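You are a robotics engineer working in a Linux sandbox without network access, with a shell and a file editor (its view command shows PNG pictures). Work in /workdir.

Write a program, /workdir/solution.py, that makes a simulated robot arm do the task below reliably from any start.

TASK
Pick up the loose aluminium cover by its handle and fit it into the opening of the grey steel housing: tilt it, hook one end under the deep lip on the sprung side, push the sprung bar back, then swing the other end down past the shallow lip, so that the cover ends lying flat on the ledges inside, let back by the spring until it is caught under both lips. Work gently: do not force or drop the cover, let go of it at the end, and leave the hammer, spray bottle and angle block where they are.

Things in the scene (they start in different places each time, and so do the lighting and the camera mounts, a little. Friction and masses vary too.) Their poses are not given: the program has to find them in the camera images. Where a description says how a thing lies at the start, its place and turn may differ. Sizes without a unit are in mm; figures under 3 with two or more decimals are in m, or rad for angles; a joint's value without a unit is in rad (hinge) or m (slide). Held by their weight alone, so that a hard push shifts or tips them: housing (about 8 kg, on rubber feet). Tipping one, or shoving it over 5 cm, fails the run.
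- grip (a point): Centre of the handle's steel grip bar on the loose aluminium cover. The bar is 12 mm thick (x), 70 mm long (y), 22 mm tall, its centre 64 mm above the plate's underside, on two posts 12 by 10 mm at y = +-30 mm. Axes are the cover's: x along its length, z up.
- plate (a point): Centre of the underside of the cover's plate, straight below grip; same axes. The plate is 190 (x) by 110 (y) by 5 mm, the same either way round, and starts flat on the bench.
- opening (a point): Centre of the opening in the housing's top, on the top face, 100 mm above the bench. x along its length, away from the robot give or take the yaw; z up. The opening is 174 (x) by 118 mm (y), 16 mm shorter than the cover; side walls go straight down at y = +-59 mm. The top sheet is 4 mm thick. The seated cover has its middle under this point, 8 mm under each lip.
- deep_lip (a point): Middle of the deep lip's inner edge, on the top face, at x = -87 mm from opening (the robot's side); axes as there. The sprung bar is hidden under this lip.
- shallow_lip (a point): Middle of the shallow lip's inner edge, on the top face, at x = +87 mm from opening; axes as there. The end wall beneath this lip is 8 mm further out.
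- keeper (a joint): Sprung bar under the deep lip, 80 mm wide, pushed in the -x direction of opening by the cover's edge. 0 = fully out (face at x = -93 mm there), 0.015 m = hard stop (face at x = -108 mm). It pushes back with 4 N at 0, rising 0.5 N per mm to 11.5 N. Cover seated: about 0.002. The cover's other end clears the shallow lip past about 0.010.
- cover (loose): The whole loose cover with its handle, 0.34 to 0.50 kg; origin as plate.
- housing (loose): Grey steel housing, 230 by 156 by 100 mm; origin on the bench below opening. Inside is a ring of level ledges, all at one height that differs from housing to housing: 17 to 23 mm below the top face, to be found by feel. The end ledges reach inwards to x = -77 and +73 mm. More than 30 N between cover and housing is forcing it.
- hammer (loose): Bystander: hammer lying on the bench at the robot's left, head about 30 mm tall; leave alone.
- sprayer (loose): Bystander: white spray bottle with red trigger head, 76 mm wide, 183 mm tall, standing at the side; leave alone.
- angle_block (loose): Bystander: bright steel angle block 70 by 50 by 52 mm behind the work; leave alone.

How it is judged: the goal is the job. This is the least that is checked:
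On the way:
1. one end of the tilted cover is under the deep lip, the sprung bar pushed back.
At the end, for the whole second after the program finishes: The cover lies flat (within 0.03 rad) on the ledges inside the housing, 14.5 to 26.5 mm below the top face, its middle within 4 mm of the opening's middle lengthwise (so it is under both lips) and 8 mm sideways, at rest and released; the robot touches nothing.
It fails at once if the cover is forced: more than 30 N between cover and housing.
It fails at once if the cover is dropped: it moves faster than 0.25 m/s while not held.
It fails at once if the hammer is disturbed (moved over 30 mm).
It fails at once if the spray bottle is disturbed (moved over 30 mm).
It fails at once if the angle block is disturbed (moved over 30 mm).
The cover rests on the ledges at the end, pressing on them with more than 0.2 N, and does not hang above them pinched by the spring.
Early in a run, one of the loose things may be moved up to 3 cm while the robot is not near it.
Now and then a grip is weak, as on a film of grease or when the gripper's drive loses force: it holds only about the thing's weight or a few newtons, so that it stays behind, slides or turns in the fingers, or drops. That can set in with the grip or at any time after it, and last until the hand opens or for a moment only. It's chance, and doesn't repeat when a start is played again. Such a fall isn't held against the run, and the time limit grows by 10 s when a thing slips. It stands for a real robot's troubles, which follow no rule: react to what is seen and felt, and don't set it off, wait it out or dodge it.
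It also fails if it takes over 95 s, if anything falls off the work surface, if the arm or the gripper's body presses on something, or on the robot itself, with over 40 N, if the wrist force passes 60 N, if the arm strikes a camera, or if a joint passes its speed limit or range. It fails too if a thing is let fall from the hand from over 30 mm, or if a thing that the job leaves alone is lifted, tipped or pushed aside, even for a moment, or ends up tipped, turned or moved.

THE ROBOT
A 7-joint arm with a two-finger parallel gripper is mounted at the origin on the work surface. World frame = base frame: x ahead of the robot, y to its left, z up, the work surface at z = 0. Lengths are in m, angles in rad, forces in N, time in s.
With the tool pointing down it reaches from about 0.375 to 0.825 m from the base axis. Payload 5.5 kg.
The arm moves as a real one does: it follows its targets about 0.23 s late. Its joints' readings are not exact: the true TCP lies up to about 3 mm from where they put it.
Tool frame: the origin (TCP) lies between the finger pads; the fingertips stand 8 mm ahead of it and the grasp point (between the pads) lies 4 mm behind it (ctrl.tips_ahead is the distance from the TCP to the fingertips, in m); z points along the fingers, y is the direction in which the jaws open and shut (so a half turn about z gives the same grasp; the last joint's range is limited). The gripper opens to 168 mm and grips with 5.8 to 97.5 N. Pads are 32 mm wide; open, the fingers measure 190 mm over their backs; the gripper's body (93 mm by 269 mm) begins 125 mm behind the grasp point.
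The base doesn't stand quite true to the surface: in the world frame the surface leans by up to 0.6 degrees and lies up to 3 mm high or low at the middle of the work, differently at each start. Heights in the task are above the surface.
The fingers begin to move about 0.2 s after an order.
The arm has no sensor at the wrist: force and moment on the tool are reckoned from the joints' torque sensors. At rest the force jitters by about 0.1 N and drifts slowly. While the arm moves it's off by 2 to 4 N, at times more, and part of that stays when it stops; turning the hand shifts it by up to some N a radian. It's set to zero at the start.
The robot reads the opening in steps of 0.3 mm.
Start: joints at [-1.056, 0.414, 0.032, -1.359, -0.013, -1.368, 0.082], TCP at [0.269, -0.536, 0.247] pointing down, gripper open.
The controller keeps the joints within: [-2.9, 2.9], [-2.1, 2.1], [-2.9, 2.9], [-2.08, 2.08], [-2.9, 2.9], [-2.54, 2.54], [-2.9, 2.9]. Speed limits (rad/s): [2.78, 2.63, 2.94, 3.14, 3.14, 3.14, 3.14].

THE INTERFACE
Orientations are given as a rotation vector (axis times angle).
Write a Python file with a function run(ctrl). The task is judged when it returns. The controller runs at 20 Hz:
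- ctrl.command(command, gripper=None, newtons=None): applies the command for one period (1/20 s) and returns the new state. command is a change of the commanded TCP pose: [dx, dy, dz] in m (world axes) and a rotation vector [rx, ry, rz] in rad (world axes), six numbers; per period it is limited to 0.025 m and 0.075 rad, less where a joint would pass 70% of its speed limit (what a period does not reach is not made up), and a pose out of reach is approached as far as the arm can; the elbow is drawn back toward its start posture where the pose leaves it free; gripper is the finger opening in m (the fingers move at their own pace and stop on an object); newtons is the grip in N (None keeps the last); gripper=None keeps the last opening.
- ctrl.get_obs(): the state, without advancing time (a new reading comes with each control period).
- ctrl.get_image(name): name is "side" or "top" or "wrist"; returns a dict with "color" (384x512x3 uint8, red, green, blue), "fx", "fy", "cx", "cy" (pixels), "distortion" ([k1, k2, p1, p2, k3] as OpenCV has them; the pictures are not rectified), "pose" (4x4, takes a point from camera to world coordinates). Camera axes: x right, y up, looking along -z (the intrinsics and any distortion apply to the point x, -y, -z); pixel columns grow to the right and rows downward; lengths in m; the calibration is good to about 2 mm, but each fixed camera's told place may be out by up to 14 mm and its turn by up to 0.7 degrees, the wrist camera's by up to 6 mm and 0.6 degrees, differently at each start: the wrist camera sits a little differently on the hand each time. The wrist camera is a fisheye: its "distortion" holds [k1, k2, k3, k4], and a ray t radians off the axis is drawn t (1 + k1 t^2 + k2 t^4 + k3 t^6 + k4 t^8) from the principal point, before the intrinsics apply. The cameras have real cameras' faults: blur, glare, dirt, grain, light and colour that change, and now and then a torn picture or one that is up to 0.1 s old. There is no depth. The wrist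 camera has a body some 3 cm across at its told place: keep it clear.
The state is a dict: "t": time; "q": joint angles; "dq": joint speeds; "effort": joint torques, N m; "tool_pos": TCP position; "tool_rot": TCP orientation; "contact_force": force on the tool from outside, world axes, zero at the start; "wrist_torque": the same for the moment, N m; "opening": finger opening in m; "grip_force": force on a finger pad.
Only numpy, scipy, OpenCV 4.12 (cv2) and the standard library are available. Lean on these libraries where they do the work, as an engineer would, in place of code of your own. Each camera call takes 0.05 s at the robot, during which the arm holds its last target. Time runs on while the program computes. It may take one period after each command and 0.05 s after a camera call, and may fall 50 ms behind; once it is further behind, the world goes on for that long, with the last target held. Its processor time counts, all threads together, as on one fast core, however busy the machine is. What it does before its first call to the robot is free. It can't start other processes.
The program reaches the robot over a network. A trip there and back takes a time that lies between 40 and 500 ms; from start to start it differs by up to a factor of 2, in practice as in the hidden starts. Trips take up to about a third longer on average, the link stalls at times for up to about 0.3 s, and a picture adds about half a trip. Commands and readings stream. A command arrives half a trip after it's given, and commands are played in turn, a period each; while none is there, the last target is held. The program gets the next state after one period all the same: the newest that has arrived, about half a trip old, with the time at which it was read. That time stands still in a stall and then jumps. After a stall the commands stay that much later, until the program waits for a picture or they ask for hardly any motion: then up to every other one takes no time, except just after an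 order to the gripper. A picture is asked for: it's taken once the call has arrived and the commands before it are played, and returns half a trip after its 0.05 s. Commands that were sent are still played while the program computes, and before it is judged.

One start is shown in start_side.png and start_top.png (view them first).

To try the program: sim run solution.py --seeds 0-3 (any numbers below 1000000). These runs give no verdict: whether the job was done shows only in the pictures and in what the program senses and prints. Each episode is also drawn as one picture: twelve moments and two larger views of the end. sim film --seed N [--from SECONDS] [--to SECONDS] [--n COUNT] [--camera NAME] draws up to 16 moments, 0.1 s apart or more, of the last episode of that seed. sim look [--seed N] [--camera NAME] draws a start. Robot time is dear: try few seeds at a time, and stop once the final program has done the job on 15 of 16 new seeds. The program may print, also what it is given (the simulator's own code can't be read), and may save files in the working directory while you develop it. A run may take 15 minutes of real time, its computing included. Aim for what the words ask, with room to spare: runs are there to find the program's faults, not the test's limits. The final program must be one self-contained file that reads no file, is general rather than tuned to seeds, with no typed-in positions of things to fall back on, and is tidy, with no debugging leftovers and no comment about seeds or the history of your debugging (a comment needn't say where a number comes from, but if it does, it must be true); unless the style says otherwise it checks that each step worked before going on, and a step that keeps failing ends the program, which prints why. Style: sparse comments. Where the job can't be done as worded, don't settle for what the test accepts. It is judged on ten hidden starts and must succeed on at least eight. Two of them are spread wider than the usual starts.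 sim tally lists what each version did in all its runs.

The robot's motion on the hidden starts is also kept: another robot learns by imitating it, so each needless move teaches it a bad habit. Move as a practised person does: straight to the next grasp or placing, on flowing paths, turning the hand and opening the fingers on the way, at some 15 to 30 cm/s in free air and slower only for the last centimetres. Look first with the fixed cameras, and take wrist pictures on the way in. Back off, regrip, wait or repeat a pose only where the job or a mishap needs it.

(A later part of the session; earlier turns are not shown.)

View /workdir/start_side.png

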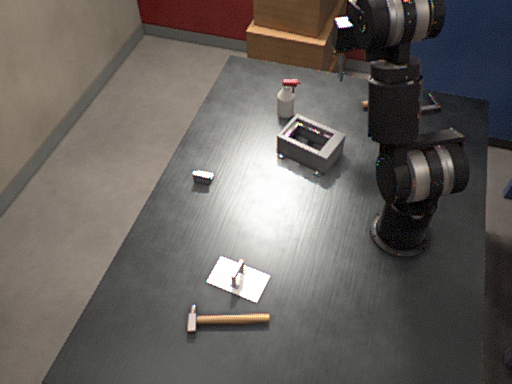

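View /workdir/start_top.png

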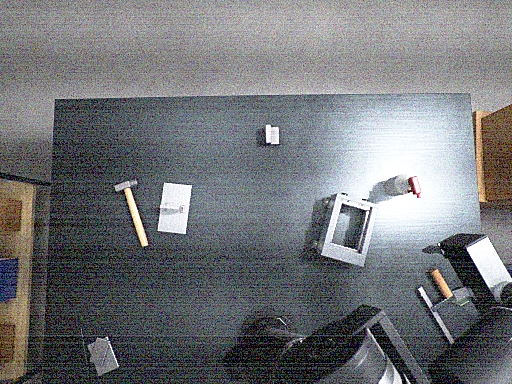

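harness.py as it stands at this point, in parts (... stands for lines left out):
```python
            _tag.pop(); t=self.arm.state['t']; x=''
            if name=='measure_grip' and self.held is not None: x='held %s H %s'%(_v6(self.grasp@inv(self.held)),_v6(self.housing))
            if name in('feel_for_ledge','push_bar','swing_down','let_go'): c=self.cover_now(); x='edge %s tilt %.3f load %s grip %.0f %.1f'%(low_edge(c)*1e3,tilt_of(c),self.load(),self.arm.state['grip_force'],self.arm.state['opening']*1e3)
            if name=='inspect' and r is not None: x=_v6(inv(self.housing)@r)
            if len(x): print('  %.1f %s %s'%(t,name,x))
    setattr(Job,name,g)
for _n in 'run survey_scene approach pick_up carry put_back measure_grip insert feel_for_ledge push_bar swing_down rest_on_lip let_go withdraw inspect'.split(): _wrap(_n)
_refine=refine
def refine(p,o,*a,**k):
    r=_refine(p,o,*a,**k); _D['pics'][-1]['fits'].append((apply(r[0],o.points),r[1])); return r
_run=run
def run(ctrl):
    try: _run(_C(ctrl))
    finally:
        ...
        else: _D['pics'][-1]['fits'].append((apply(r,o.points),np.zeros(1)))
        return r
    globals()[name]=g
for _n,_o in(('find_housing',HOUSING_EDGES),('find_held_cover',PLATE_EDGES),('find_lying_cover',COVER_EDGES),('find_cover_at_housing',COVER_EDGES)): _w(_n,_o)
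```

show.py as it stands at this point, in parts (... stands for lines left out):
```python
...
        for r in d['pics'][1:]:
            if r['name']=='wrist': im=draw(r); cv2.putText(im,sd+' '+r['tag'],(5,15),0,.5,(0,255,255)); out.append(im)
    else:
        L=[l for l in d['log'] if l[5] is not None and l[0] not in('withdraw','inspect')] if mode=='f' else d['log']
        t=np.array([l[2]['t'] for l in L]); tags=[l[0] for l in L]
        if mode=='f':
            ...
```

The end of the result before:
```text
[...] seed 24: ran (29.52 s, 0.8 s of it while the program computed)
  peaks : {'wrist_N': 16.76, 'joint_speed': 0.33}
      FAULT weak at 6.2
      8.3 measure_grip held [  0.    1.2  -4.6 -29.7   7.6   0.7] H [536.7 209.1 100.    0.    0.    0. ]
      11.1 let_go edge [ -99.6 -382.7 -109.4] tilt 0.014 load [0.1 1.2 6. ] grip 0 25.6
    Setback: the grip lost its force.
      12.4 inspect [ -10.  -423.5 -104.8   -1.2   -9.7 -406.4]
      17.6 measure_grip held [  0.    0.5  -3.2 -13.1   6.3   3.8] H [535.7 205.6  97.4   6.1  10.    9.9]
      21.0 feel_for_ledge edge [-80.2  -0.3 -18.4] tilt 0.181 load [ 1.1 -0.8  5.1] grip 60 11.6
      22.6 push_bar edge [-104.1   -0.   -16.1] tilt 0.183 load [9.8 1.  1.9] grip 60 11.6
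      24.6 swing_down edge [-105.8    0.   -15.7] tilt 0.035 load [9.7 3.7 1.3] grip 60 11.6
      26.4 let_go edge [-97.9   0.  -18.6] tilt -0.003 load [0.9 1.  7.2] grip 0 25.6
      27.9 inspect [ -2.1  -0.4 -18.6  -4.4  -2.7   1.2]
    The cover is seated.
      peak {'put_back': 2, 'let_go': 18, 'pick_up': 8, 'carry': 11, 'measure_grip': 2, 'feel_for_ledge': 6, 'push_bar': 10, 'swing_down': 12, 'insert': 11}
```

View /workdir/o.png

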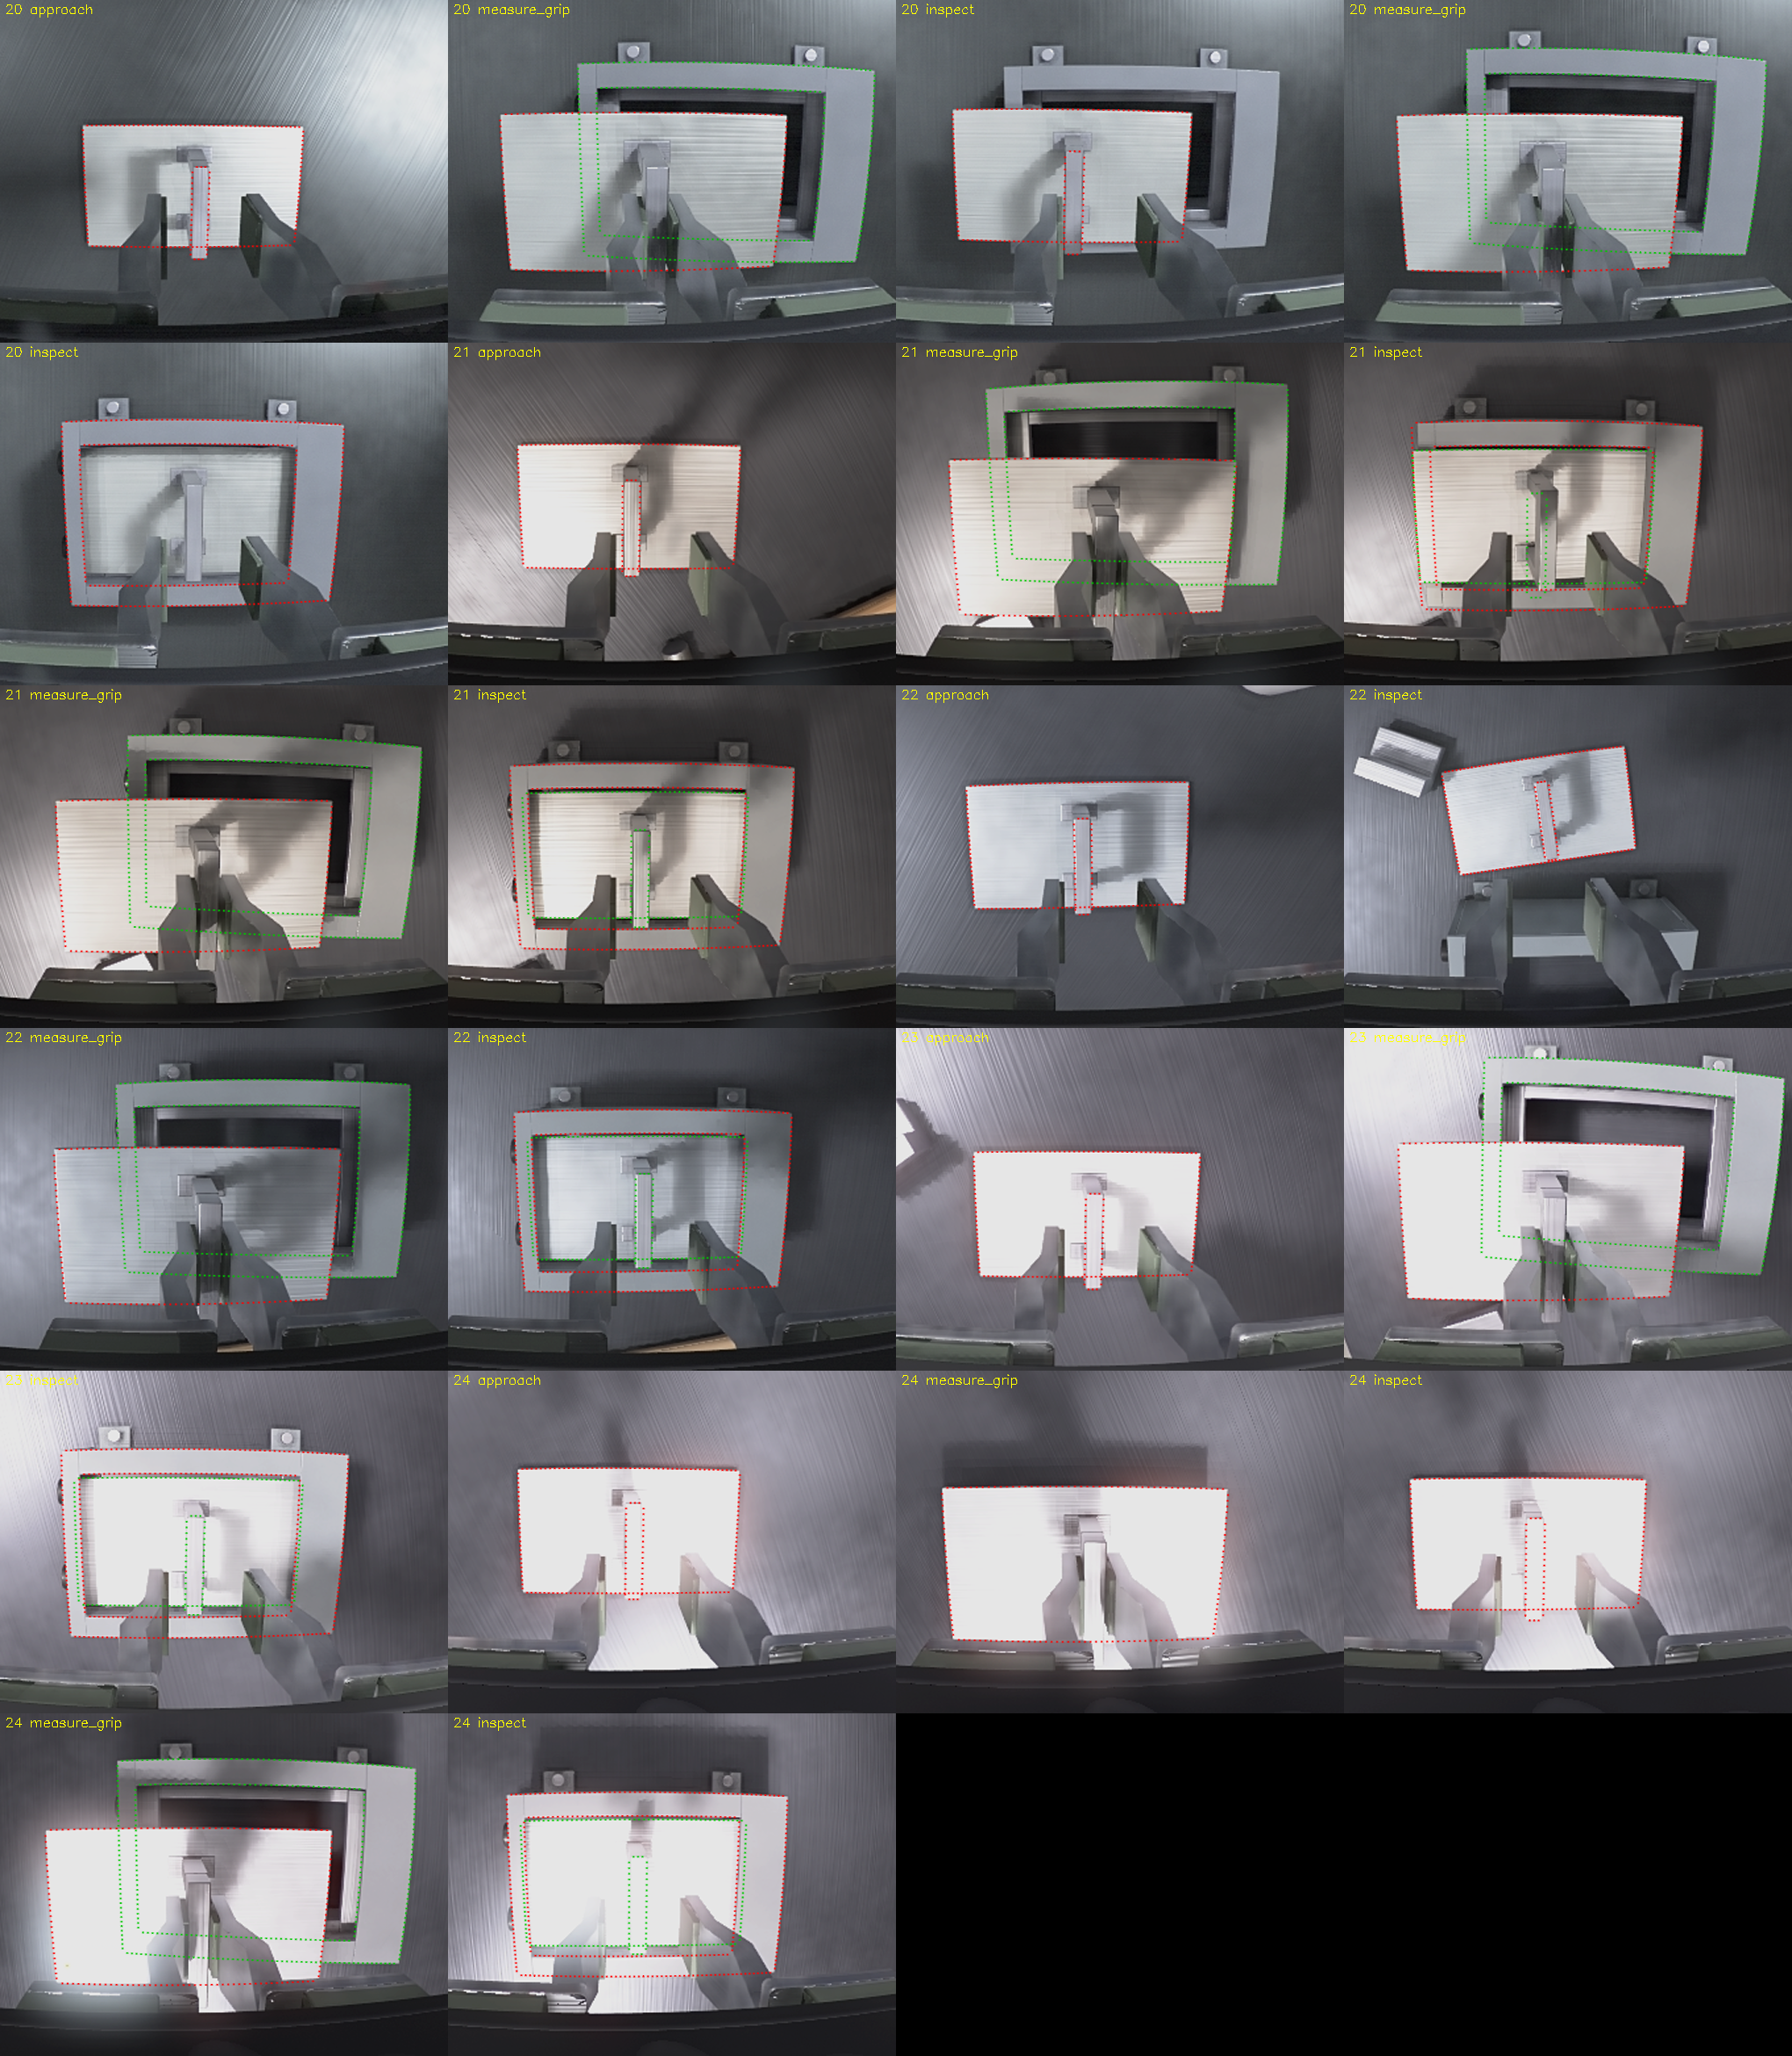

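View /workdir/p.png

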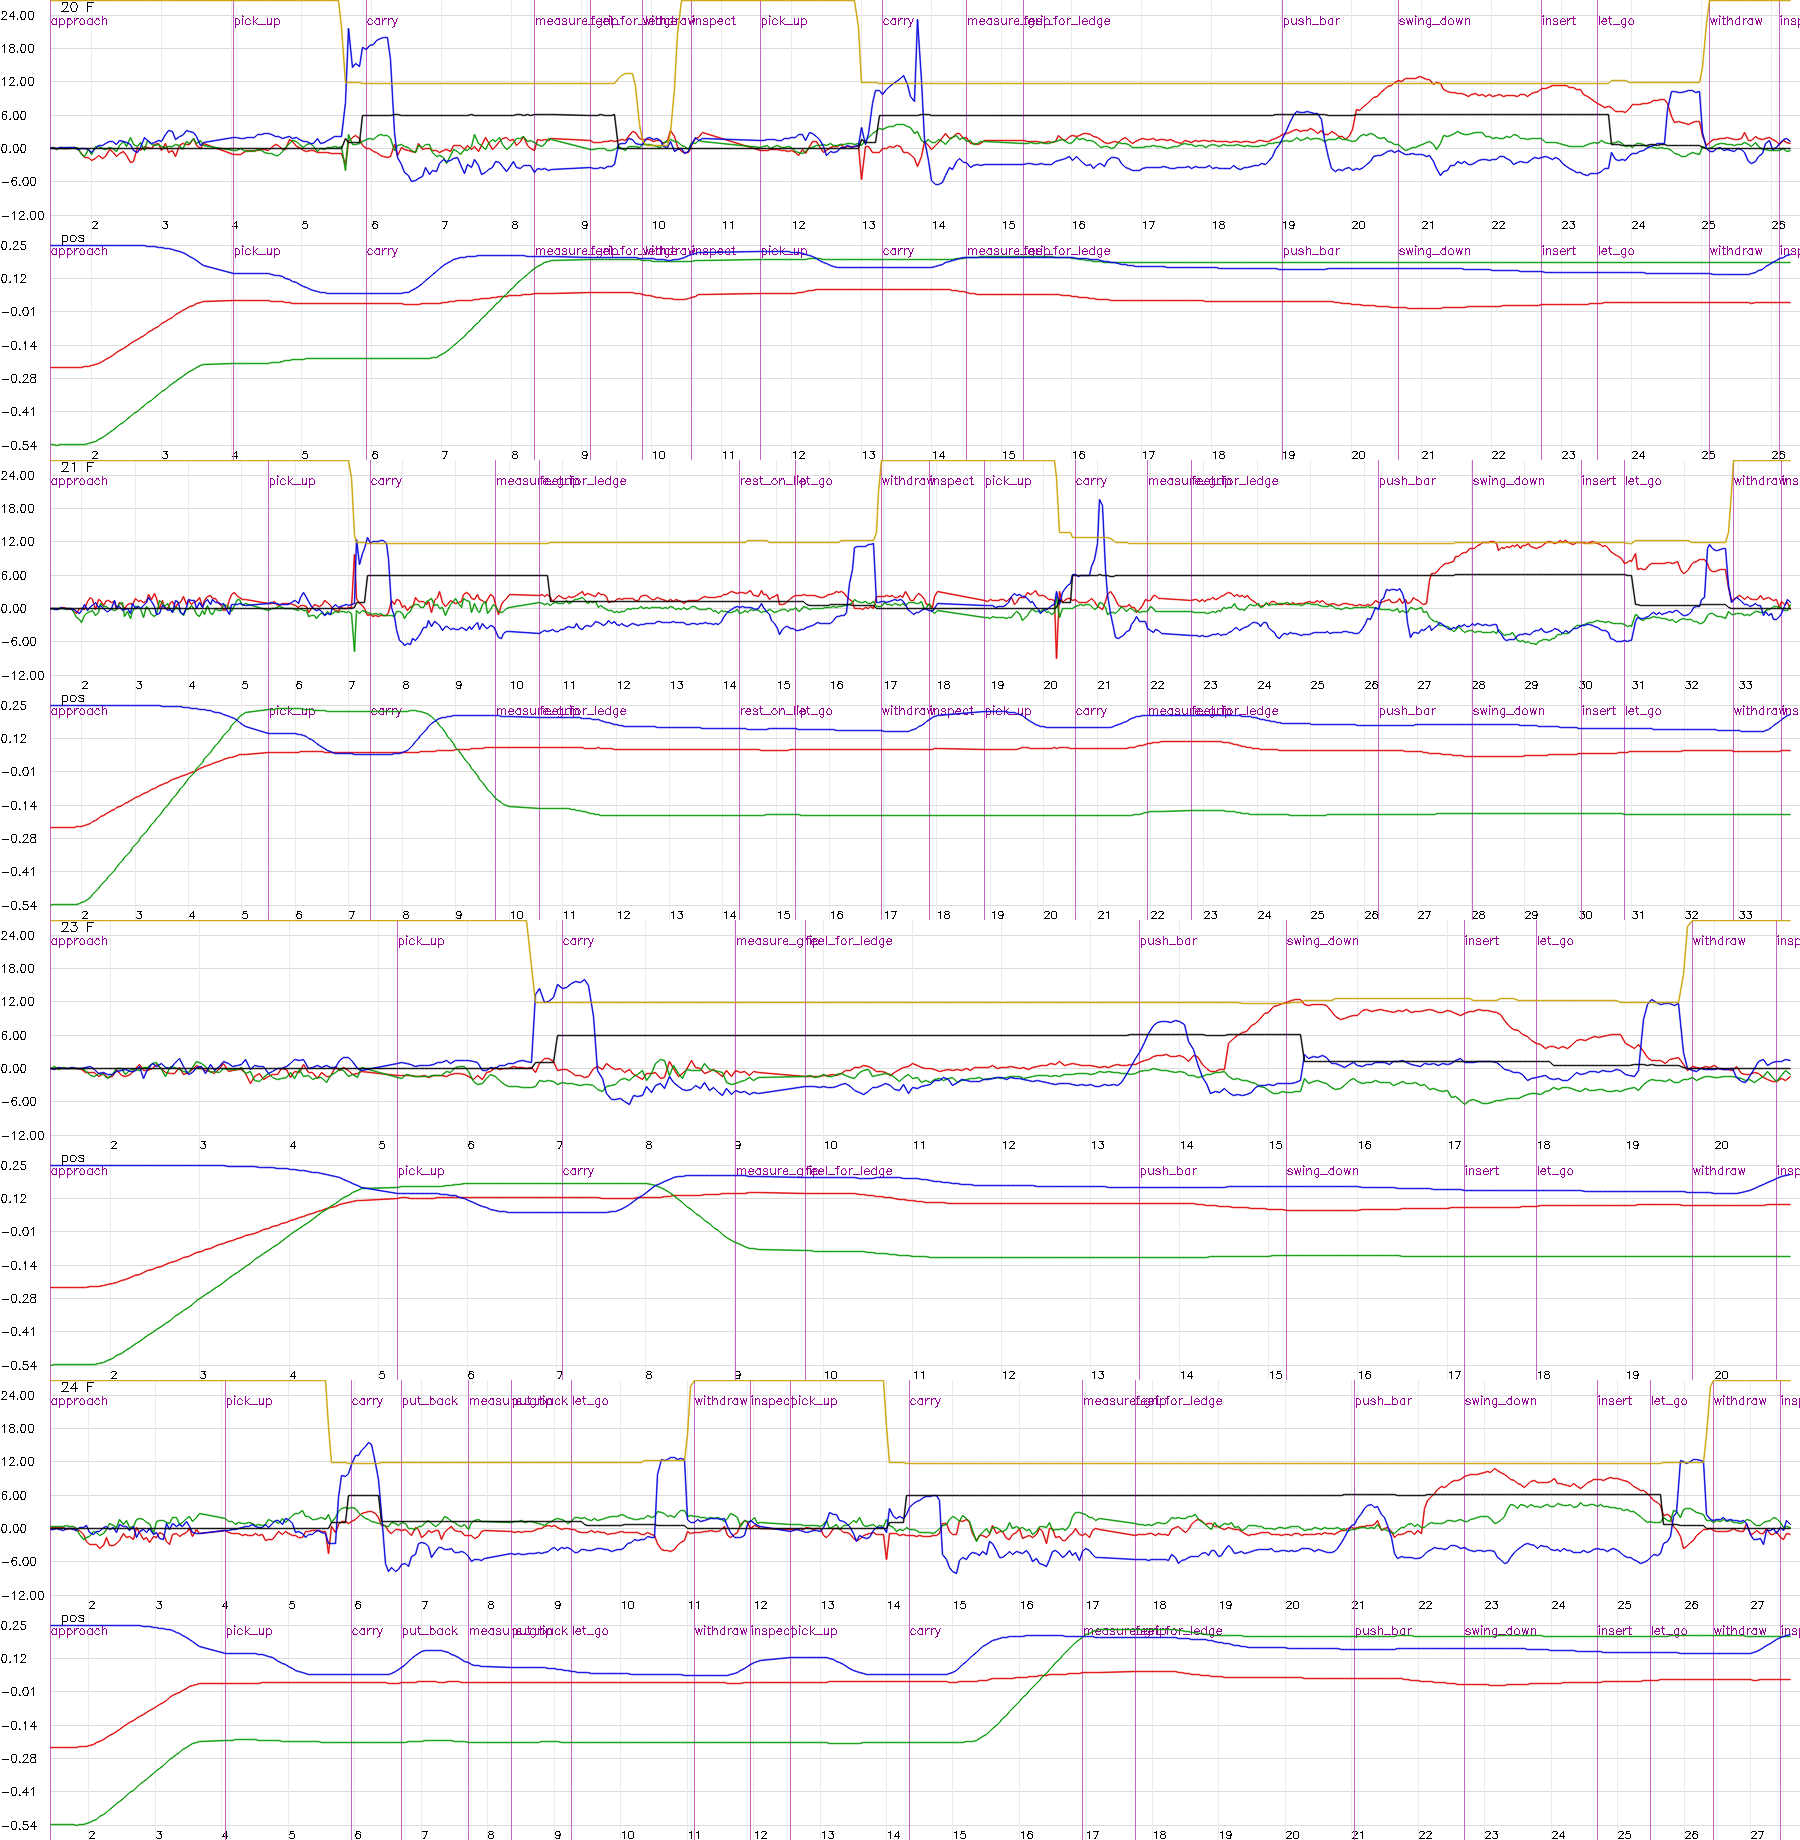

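```bash
cd /workdir; python3 - <<'E'
from ed import *
e=Ed()
e.span("class Setback","class Failure",'''class Snag(Exception):
    """The fitting went wrong with the cover still in the hand."""


class Setback(Exception):
    """The cover is out of the hand; `cover` is its pose, if that is known."""

    def __init__(self, reason, cover=None):
        super().__init__(reason)
        self.cover = cover


''')
e.rep("60.0, 10.0, 6.0  #","60.0, 8.0, 6.0   #")
e.span("def is_seated","# ---------------------------------------------------------------- motion",'''def on_lip(x, z, y=0.0):
    """The cover at rest with its low edge at (x, z) and its underside on the shallow lip."""
    return edge_at(x, z, np.arctan2(-z, LIP_X - x), y)


class HousingView:
    """Judges poses of a loose cover, in the housing's frame, by the edges they explain and those they hide."""

    def __init__(self, picture, housing):
        self.picture, self.housing = picture, housing
        self.field = edge_field(picture.grey, picture.faint)
        self.rim = self.evidence(HOUSING_EDGES, np.eye(4))
        self.ledges = max((self.evidence(LEDGE_EDGES, up(-depth)) for depth in np.linspace(0.016, 0.024, 9)),
                          key=lambda found: found[1].sum())

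    def evidence(self, outline, T):
        pixels, normals = self.picture.trace(outline, self.housing @ T)
        across = np.abs((sample(self.field, pixels[None])[0] * normals).sum(axis=1))
        weight = np.where(outline.side % 2, 0.5, 2)     # brush marks and shadows mimic the long sides
        return pixels, weight * (across - 0.12) * sample(self.picture.usable, pixels[None])[0]

    def hidden(self, edges, hull):
        pixels, values = edges
        silhouette = np.zeros(self.picture.grey.shape, np.uint8)
        cv2.fillConvexPoly(silhouette, cv2.convexHull(hull.round().astype(np.int32)), 1)
        covered = (sample(silhouette, pixels[None])[0] > 0) | (cdist(pixels, hull).min(axis=1) < 3)
        return values[covered].sum()

    def score(self, cover):
        pixels, values = self.evidence(COVER_EDGES, cover)
        shown, plate = uncovered(cover), COVER_EDGES.side < 4
        return (values[shown].sum() - self.hidden(self.rim, pixels[plate & shown])
                - self.hidden(self.ledges, pixels[plate]))

    def best(self, covers, lean=0.004):
        cover = max(covers, key=self.score)
        spread = (0.002, 0.002, 0.001, lean, lean, 0.02)
        fitted = refine(self.picture, COVER_EDGES, self.housing @ cover, spread, uncovered(cover))[0]
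        return max(cover, inv(self.housing) @ fitted, key=self.score)

    def seated(self):
        return self.best([edge_at(-PLATE_X, z, 0, y) for z in (-0.018, -0.022) for y in SIDE_PLAY])

    def leaning(self):
        return self.best([on_lip(x, -0.02, y) for x in np.arange(-0.097, -0.08, 0.002) for y in SIDE_PLAY])

    def fallen(self):
        """A cover that fell with one end into the opening or flat on top; None if there is none."""
        sloping = [on_lip(x, -0.02, y) for x in np.arange(-0.095, -0.02, 0.002) for y in SIDE_PLAY]
        plane = self.housing @ up(PLATE_T)
        flat = inv(plane) @ search(self.picture, [plane], [PLATE], 0.1, fan(42, 3), 0.002)
        cover = max(self.best(sloping), self.best([HALF_TURN @ c for c in sloping]), self.best([flat], 0.02),
                    key=self.score)
        return cover if self.score(cover) > 25 else None


''')
e.rep("COVER_EDGES = ","HALF_TURN = pose(rotvec=(0, 0, np.pi))\nPOINT_DOWN = pose(rotvec=(np.pi, 0, 0))\nSIDE_PLAY = np.linspace(PLATE_Y - WALL_Y, WALL_Y - PLATE_Y, 5)\nCOVER_EDGES = ")
e.span("class Job:","def run(ctrl)",'''class Job:
    def __init__(self, ctrl):
        self.arm = Arm(ctrl)
        self.housing = None
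        self.grasp = None       # the tool in the cover's frame, as planned
        self.held = None        # the same, as measured
        self.hanging = None     # force reading with the cover hanging free

    def run(self):
        cover = self.approach(self.survey_scene())
        for _ in range(ATTEMPTS):
            try:
                self.pick_up(cover)
                self.insert()
                self.confirm()
                return
            except Setback as setback:
                print(f"Setback: {setback}.")
                cover = self.relocate() if setback.cover is None else setback.cover
        raise Failure(f"the cover is not seated after {ATTEMPTS} attempts")

    # Feeling

    def lost(self):
        return self.arm.state["opening"] < BAR_X

    def weak(self):
        return all(s["grip_force"] < FIRM / 2 for s in self.arm.history[-3:])

    def require_held(self):
        if self.lost():
            raise Setback("the cover slipped out of the fingers")

    def load(self):
        """Outside force on the held cover, in the housing's axes."""
        return self.housing[:3, :3].T @ (self.arm.force() - self.hanging)

    def cover_at(self, tool):
        return inv(self.housing) @ tool @ inv(self.held)

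    def cover_now(self):
        return self.cover_at(self.arm.tool)

    # Looking

    def survey_scene(self):
        for _ in range(3):
            pictures = self.arm.overview()
            if self.housing is None:
                housing, score = survey(pictures, [CASE, OPENING], TOP_Z, fan(60, 4))
                if score < 0.4:
                    continue
                self.housing = housing
            cover, score = survey(pictures, [PLATE], PLATE_T, fan(88, 4), self.housing)
            if score > 0.5:
                return cover @ up(-PLATE_T)
        missing = "the housing" if self.housing is None else "the cover lying flat"
        raise Failure(f"the fixed cameras do not show {missing}")

    def measure_grip(self, with_housing):
        """One wrist picture gives both poses, so the camera's mounting error cancels between them."""
        arm = self.arm
        for attempt in range(6):
            if attempt > 1:
                arm.glide(arm.target @ pose((-0.02, 0, -0.015)), 0.1)
            picture, tool = arm.look(0.3)
            self.require_held()
            cover = find_held_cover(picture, tool @ inv(self.grasp))
            if cover is None:
                continue
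            # The jaws centre the bar, so an offset across it is the camera's error.
            correction = pose(-(self.grasp @ inv(tool) @ cover)[0, 3] * cover[:3, 0])
            if with_housing:
                picture.hide(apply(cover, PLATE_EDGES.points), 3)
                housing = find_housing(picture, self.housing, 0.06)
                if housing is None:
                    continue
                self.housing = correction @ housing
            self.held = inv(correction @ cover) @ tool
            self.hanging = arm.state["contact_force"]
            return
        raise Failure("the wrist camera does not show the held cover and the housing clearly")

    def confirm(self):
        """Only clear evidence of the cover lying on the shallow lip overrules what was felt."""
        self.withdraw(self.arm.target[:3, 3])
        picture = self.arm.look(0.1)[0]
        housing = find_housing(picture, self.housing, 0.015)
        if housing is not None:
            view = HousingView(picture, housing)
            seated, leaning = view.seated(), view.leaning()
            if view.score(leaning) > max(view.score(seated), 0) + 15:
                raise Setback("the cover lies on the shallow lip", self.housing @ leaning)
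            if view.score(seated) > max(view.score(leaning), 0):
                print("The cover is seated.")
                return
        print("The cover is seated by feel; the picture was too poor to confirm it.")

    def relocate(self):
        """Find the cover again, looking down from where it was last between the fingers."""
        place = next(s["tool_pos"] for s in reversed(self.arm.history) if s["opening"] > BAR_X)
        self.withdraw(place)
        for _ in range(2):
            picture = self.arm.look(0.2)[0]
            if self.over_housing(place):
                housing = find_housing(picture, self.housing, 0.06, strict=False)
                cover = None if housing is None else HousingView(picture, housing).fallen()
                if cover is not None:
                    self.housing = housing
                    return housing @ cover
            picture.hide(apply(self.housing, np.r_[corners(CASE, 0), corners(CASE, -TOP_Z)]), 1)
            cover = find_lying_cover(picture, pose((*place[:2], 0)), 0.1, fan(88.5, 3), 0.003)
            if cover is not None:
                return cover
        return self.approach(self.survey_scene())

    # Fetching

    def over_housing(self, position):
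        return norm(position[:2] - self.housing[:2, 3]) < 0.17

    def hover(self):
        """Above the opening, a little to one side so that the camera sees more of it."""
        return self.housing @ edge_at(HOVER_X, 0.028, TILT, -0.022 * self.grasp[1, 0]) @ self.grasp

    def plan_grasp(self, cover):
        """Choose the cover's leading end and the hand's way round for the least turning within reach."""
        if abs(wrap(yaw_of(cover) - yaw_of(self.housing))) > np.pi / 2:
            cover = cover @ HALF_TURN
        tool, roll = self.arm.tool, self.arm.state["q"][6]

        def cost(grasp):
            first = wrap(yaw_of(cover @ grasp) - yaw_of(tool))
            second = first + wrap(yaw_of(self.housing) - yaw_of(cover))
            rolls = [roll - turn + np.arctan2(T[1, 3], T[0, 3]) - np.arctan2(tool[1, 3], tool[0, 3])
                     for turn, T in ((first, cover), (second, self.housing))]
            return abs(first) + 100 * max(np.abs(rolls).max() - 2.7, 0)

        self.grasp = min((pose((0, 0, TCP_HEIGHT), (0, 0, way * np.pi / 2)) @ POINT_DOWN for way in (-1, 1)),
                         key=cost)
        return cover

    def approach(self, rough):
        arm = self.arm
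        rough = self.plan_grasp(rough)
        goal = up(0.08) @ rough @ self.grasp
        start, end = arm.target[:3, 3], goal[:3, 3]
        height = max(start[2], CRUISE_Z)
        middle = (start[:2] + end[:2]) / 2
        middle *= max(1, min(norm(start[:2]), 0.5) / norm(middle))
        arm.grip(JAWS_OPEN, LIGHT)
        arm.glide(goal, TRAVEL_SPEED, via=[(*start[:2], height), (*middle, height), (*end[:2], height)])
        for attempt in range(4):
            if attempt > 1:
                arm.glide(arm.target @ pose((-0.03, 0, -0.04)), 0.15)
            cover = find_lying_cover(arm.look(0.1)[0], rough, 0.065, fan(20, 2.5))
            if cover is not None:
                return cover
        raise Failure("the wrist camera does not show the cover")

    def pick_up(self, cover):
        arm = self.arm
        cover = self.plan_grasp(cover)
        self.held = self.grasp
        goal = cover @ self.grasp
        drop = arm.target[2, 3] - goal[2, 3]
        via = [apply(goal, (0, 0, -max(0.05, drop - 0.03)))] * 2 if drop > 0.04 else []
        before = arm.state["contact_force"][2]
        if arm.glide(goal, 0.16, via, until=lambda: arm.force()[2] - before > 15):
            raise Setback("the fingers met something on the way down")
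        if cover[2, 3] < TOP_Z / 2:
            self.grip_firmly()
            self.carry(cover)
        else:
            self.lift_off_housing()

    def close_fingers(self):
        """Close softly, so that the cover can centre itself between the pads."""
        arm = self.arm
        arm.grip(0, CLOSING)
        if not arm.hold(2.5, lambda: arm.state["opening"] < 0.016):
            self.open_fingers()
            raise Setback("the fingers did not close on the handle")

    def open_fingers(self):
        arm = self.arm
        arm.grip(JAWS_OPEN, LIGHT)
        if not arm.hold(2.5, lambda: arm.state["opening"] > 0.018):
            raise Failure("the fingers do not open")

    def grip_firmly(self):
        arm = self.arm
        for _ in range(4):
            self.close_fingers()
            arm.grip(0, FIRM)
            if arm.hold(arm.trip + 0.5, lambda: arm.state["grip_force"] > 0.8 * FIRM):
                return
            self.require_held()
            print("The grip is weak; gripping again.")
            self.open_fingers()
        raise Failure("the gripper does not reach its force")

    def carry(self, cover):
        arm = self.arm
        start, goal = arm.target[:3, 3], self.hover()
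        corner = (*start[:2], goal[2, 3] + 0.01)

        def failing():
            return self.lost() or (self.weak() and norm(arm.target[:2, 3] - start[:2]) < 0.04)

        if arm.glide(goal, TRAVEL_SPEED, via=[corner, corner], ramp=0.6, until=failing):
            arm.brake()
            self.put_back(cover)

    def put_back(self, cover):
        arm = self.arm
        self.require_held()
        goal = up(0.035) @ cover @ self.grasp
        arm.glide(goal, 0.15, via=[(*goal[:2, 3], arm.target[2, 3])], until=self.lost)
        self.require_held()
        self.measure_grip(with_housing=False)
        arm.glide(up(0.003) @ cover @ self.held, 0.03, ramp=0.3, until=lambda: self.lost() or self.load()[2] > 7)
        self.require_held()
        self.let_go()
        raise Setback("the grip lost its force", cover)

    def lift_off_housing(self):
        """The grip stays soft until the cover is clear, so that it cannot be pressed into the housing."""
        arm = self.arm
        arm.hold(0.3)
        self.close_fingers()
        self.unhook()
        arm.hold(ARM_LAG)
        arm.grip(0, FIRM)
        self.rise_to_hover()

    def unhook(self):
        x, _, z = low_edge(self.cover_at(self.arm.target))
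        slide = max(ENTRY_X + 0.006 - x, 0) if z < -0.004 else 0
        self.arm.glide(pose(slide * self.housing[:3, 0] + (0, 0, 0.006)) @ self.arm.target, 0.03, ramp=0.2)

    def rise_to_hover(self):
        start, goal = self.arm.target[:3, 3], self.hover()
        corner = (*start[:2], max(goal[2, 3], start[2] + 0.02))
        self.arm.glide(goal, 0.1, via=[corner, corner], until=self.lost)
        self.require_held()

    def withdraw(self, place):
        """Move with open fingers to a viewpoint above a place."""
        arm = self.arm
        arm.grip(JAWS_OPEN, LIGHT)
        start = arm.target[:3, 3]
        height = TCP_HEIGHT + 0.065 + TOP_Z * (self.over_housing(start) or self.over_housing(place))
        goal = pose((*place[:2], height), (0, 0, yaw_of(arm.target))) @ POINT_DOWN
        arm.glide(goal, 0.18, via=[(*start[:2], max(height, start[2]))])
        arm.hold(1.5, lambda: arm.state["opening"] > JAWS_OPEN - 0.003)

    # Fitting

    def move_edge(self, x, z, tilt, speed, via=(), ramp=0.3, until=lambda: False):
        goal = self.housing @ edge_at(x, z, tilt) @ self.held
        stopped = self.arm.glide(goal, speed, [apply(self.housing, p) for p in via], ramp,
                                 low_edge(inv(self.held)), lambda: self.lost() or until())
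        self.require_held()
        return stopped

    def insert(self):
        for _ in range(3):
            self.measure_grip(with_housing=True)
            try:
                ledge = self.feel_for_ledge()
                self.push_bar(ledge)
                self.swing_down(ledge)
                self.seat(ledge)
                return
            except Snag as snag:
                print(f"Snag: {snag}.")
                self.unhook()
                self.rise_to_hover()
        raise Failure("the cover keeps snagging")

    def feel_for_ledge(self):
        """Lower the low end onto the ledge; returns the height at which it just skims it."""
        arm = self.arm

        def blocked():
            return self.load()[2] > 8

        def touching():
            rise = arm.force()[2] - arm.force(8, skip=6)[2]
            return blocked() or (arm.lag() < 0.005 and (rise > 2.5 or self.load()[2] > 5))

        found = (self.move_edge(ENTRY_X + 0.002, -0.012, TILT, 0.06, via=[(ENTRY_X + 0.005, 0, 0.016)] * 2,
                                ramp=0.4, until=blocked)
                 or self.move_edge(ENTRY_X - 0.002, -0.029, TILT, OVERRUN / (ARM_LAG + arm.trip),
                                   ramp=0, until=touching))
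        depth = low_edge(self.cover_now())[2]
        arm.step(up(min(depth + 0.002 - low_edge(self.cover_at(arm.target))[2], 0.02)) @ arm.target)
        if not found:
            raise Snag("no ledge was felt")
        if depth > -0.01:
            raise Snag("the cover touched above the ledges")
        return depth + 0.0006

    def push_bar(self, ledge):
        def is_back():
            short = low_edge(self.cover_now())[0] - PUSHED_X
            return short < 0.002 or (short < 0.005 and self.load()[0] > 15)

        def stopped():
            return self.load()[0] > 17 or self.weak()

        if self.weak() or self.held[2, 3] > TCP_HEIGHT + 0.014:
            self.rest_on_lip(ledge, "the grip is too poor to push the bar back")
        for extra in (0, 0.002):
            if not self.move_edge(PUSHED_X - ARM_GIVE - extra, ledge, TILT, 0.025, ramp=0.4, until=stopped):
                self.arm.hold(self.arm.trip + 0.5, lambda: is_back() or stopped())
            if is_back() or stopped():
                break
        if self.weak():
            self.rest_on_lip(ledge, "the grip lost its force")
        if not is_back():
            raise Snag("the cover jammed under the deep lip")
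        if self.load()[0] < 4.5:
            raise Snag("the sprung bar was not felt")

    def swing_down(self, ledge):
        """Pivot about the low edge, trimming the push so the bar stays back but off its stop."""
        arm = self.arm
        x, y, _ = low_edge(self.cover_at(arm.target))
        before = self.load()[2]

        def caught():
            return self.load()[2] - before > 8

        def past_lip():
            return tilt_of(self.cover_now()) < 0.035

        for share in progress(TURN_RADIUS * TILT, 0.025, 0.3):
            excess = PUSHED_X - low_edge(self.cover_now())[0]
            x += 0.8 * np.clip(max(excess, 0.0004 * (self.load()[0] - 14)), -0.002, 0.002) / RATE
            y -= 0.8 * np.clip(self.cover_now()[1, 3], -0.003, 0.003) / RATE
            arm.step(self.housing @ edge_at(x, ledge, TILT + share * (0.004 - TILT), y) @ self.held)
            self.require_held()
            if caught():
                break
        else:
            arm.hold(1.5, lambda: past_lip() or caught())
        if tilt_of(self.cover_now()) > 0.045:
            self.move_edge(x, ledge, TILT, 0.08, ramp=0)
            raise Snag("the far end caught on its way down")

    def seat(self, ledge):
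        """Let the spring bring the cover back under the shallow lip, and leave it on the ledges."""
        self.move_edge(RELEASE_X, ledge - 0.0004, -0.002, 0.025)
        if self.let_go() > 0.0134:
            raise Setback("the cover stayed tilted in the fingers", self.housing @ on_lip(0.002 - PLATE_X, ledge))

    def rest_on_lip(self, ledge, reason):
        """Ease off the spring and lay the cover on the ledge and the shallow lip, to grip it afresh."""
        x = ENTRY_X - 0.002
        resting = on_lip(x, ledge)
        self.move_edge(x, ledge, tilt_of(resting) + 0.015, 0.025)
        self.let_go()
        raise Setback(reason, self.housing @ resting)

    def let_go(self):
        """Press the cover lightly onto what lies beneath it and open; returns the jaws' gap while pressing."""
        arm = self.arm

        def borne():
            return self.weak() and self.load()[2] > 7

        arm.grip(0, LIGHT)
        if not arm.glide(up(-0.009) @ arm.target, 0.006, ramp=0, until=borne):
            arm.hold(ARM_LAG + arm.trip, borne)
        gap = arm.state["opening"]
        self.open_fingers()
        return gap


''')
e.rep("TRAVEL_SPEED = 0.28\n","TRAVEL_SPEED = 0.28\nCRUISE_Z = 0.245                        # clears the spray bottle\n")
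e.rep("def find_housing(picture, guess, reach):","def find_housing(picture, guess, reach, strict=True):")
e.rep('''    needed = {(0, 4): 14, (2, 6): max(5, 0.35 * visible[[2, 6]].sum()), (1, 3, 5, 7): 40}
    return housing if well_seen(on_edge, needed) else None''','''    ends = {(0, 4): 14, (2, 6): max(5, 0.3 * visible[[2, 6]].sum())} if strict else {(0, 2, 4, 6): 20}
    return housing if well_seen(on_edge, {**ends, (1, 3, 5, 7): 40}) else None''')
e.save()
h=open('harness.py').read()
h=h.replace("let_go withdraw inspect'","let_go withdraw confirm relocate seat lift_off_housing unhook rise_to_hover grip_firmly'").replace("name=='inspect'","name=='relocate'").replace("('withdraw','inspect')","('withdraw','confirm','relocate')").replace(",('find_cover_at_housing',COVER_EDGES)","")
h+='''
def _w2(name):
    f=getattr(HousingView,name)
    def g(s):
        r=f(s)
        if r is not None: print('  view',name,round(s.score(r)),_v6(r)); _D['pics'][-1]['fits'].append((apply(s.housing@r,COVER_EDGES.points),np.zeros(1)))
        return r
    setattr(HousingView,name,g)
for _n in('seated','leaning','fallen'): _w2(_n)
'''
open('harness.py','w').write(h)
E
sed -i "s/('withdraw','inspect')/('withdraw','inspect','confirm')/" show.py
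cat > t8.py <<'E'
from t7 import *
import itertools
def sh(f,p,G):
    H=find_housing(p,G,.06,False)
    if H is None: print(f,'no housing'); return
    t=time.process_time();v=HousingView(p,H); a,b=v.score(v.seated()),v.score(v.leaning()); t1=time.process_time(); c=v.fallen()
    print(f,v6(inv(G)@H)[:3],'seated',round(a),'lean',round(b),'fallen',None if c is None else (round(v.score(c)),v6(c)),round(t1-t,2),round(time.process_time()-t1,2))
for f,d,r,p,tool in itertools.chain(each('inspect'),each('confirm'),each('relocate')):
    if norm(tool[:2,3]-r['housing'][:2,3])<.17: sh(f,p,r['housing'])
r=d['pics'][0]; M=inv(pose(r['obs']['tool_pos'],r['obs']['tool_rot']))@Picture(r['shot'],0).pose
for f in glob.glob('data/e_*'):
    d=pickle.load(open(f,'rb')); tag,_,shot,o,cmd=d['pics'][3]
    p=Picture(shot,30); hide_hand(p,p.pose@inv(M),o['opening']); sh('empty',p,d['H'])
E
python3 t8.py
```

```text
data/s0.pkl [-1.  -0.2  2.2] seated 31 lean 16 fallen None 0.08 0.29
data/s1.pkl [ 3.3 -0.1  1.4] seated 17 lean -35 fallen None 0.06 0.31
data/s2.pkl [-2.9 -0.4 -0.1] seated 28 lean 17 fallen None 0.07 0.28
data/s3.pkl [-0.6 -0.1  0.8] seated 28 lean -18 fallen (32, array([ -17.3,    0. ,   -8.5,  190.5,   -0. , 3135.8])) 0.07 0.28
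data/s4.pkl [-2.2  0.1  0.2] seated 7 lean -21 fallen None 0.07 0.3
data/s5.pkl [-2.9 -0.5  0.1] seated 44 lean 42 fallen (42, array([   7.5,   -0.1,  -16.1,    4.9, -104.4,   -7. ])) 0.07 0.3
data/s6.pkl [-2.   0.1  0.2] seated 21 lean -11 fallen None 0.06 0.28
data/s7.pkl [0.2 0.1 0.7] seated 29 lean 22 fallen (38, array([  -19.7,    -0.6,    -7.6,  -178.5,     8. , -3134.7])) 0.06 0.27
data/s8.pkl [ 0.3 -0.5 -0.2] seated 16 lean -18 fallen None 0.07 0.28
data/s9.pkl [-3.3 -0.5 -0.4] seated 28 lean 19 fallen None 0.06 0.27
data/s10.pkl [ 2.7 -0.2 -0. ] seated 38 lean 29 fallen (41, array([   -9.5,    -1. ,   -10.3,  -210.1,     9.5, -3128.6])) 0.07 0.28
data/s11.pkl [-4.5 -0.3 -0.1] seated 25 lean -6 fallen None 0.06 0.29
data/s12.pkl [ 0.9 -0.4  0.6] seated 26 lean -24 fallen (42, array([  -9.4,    0. ,   -9. ,  181.7,   -0. , 3136.3])) 0.06 0.26
data/s13.pkl [-4.9 -0.6  0.6] seated 37 lean 5 fallen None 0.07 0.26
data/s14.pkl [-1.3 -0.1  0.5] seated 33 lean -28 fallen None 0.06 0.28
data/s15.pkl [6.2 0.2 1.4] seated 30 lean -18 fallen (46, array([ -13.3,    0. ,   -8.8,  186. ,   -0. , 3136.1])) 0.06 0.28
data/s16.pkl [ 0.5 -0.2 -0.1] seated 27 lean -25 fallen None 0.06 0.3
data/s17.pkl [ 0.1 -0.4  1.1] seated 31 lean -17 fallen None 0.07 0.3
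data/s18.pkl [-1.2 -0.6  0.5] seated 15 lean -33 fallen None 0.07 0.29
data/s19.pkl [ 2.5 -1.3 -0.1] seated 17 lean -34 fallen None 0.07 0.31
data/s20.pkl [-0.4  0.   0.5] seated -40 lean -19 fallen (111, array([ 48.5,  11.3,  -0.9,  -8.1,   2.2, -22.3])) 0.06 0.28
data/s20.pkl [-0.5 -0.1  0.6] seated -1 lean -38 fallen None 0.06 0.28
data/s21.pkl [ 1.8 -0.7  6.3] seated 35 lean 40 fallen (40, array([   7.5,   -0.2,  -16.3,    0.7, -113. ,   -7.7])) 0.06 0.3
data/s21.pkl [ 0.4 -0.  -0.5] seated 50 lean 12 fallen (36, array([  -13.2,    -0.2,   -11.1,  -177.6,     8.2, -3128.7])) 0.07 0.3
data/s22.pkl no housing
data/s22.pkl [-2.6 -0.  -0.1] seated 28 lean 21 fallen None 0.06 0.29
data/s23.pkl [-0.7  0.1  0.1] seated 40 lean -4 fallen (52, array([   -9.8,    -0.1,   -11.6,  -205.3,    -2.7, -3129.4])) 0.07 0.32
data/s24.pkl [ 3.9 -0.2 -0.3] seated 20 lean 8 fallen None 0.07 0.31
empty [-1.   1.3 -4.7] seated -58 lean -84 fallen None 0.05 0.25
empty [-0.2  2.1 -1.1] seated -63 lean -101 fallen None 0.06 0.25
empty [1.3 1.5 1.5] seated -60 lean -70 fallen None 0.06 0.28
empty [-0.3 -0.9 -0.8] seated -67 lean -101 fallen None 0.05 0.26
```

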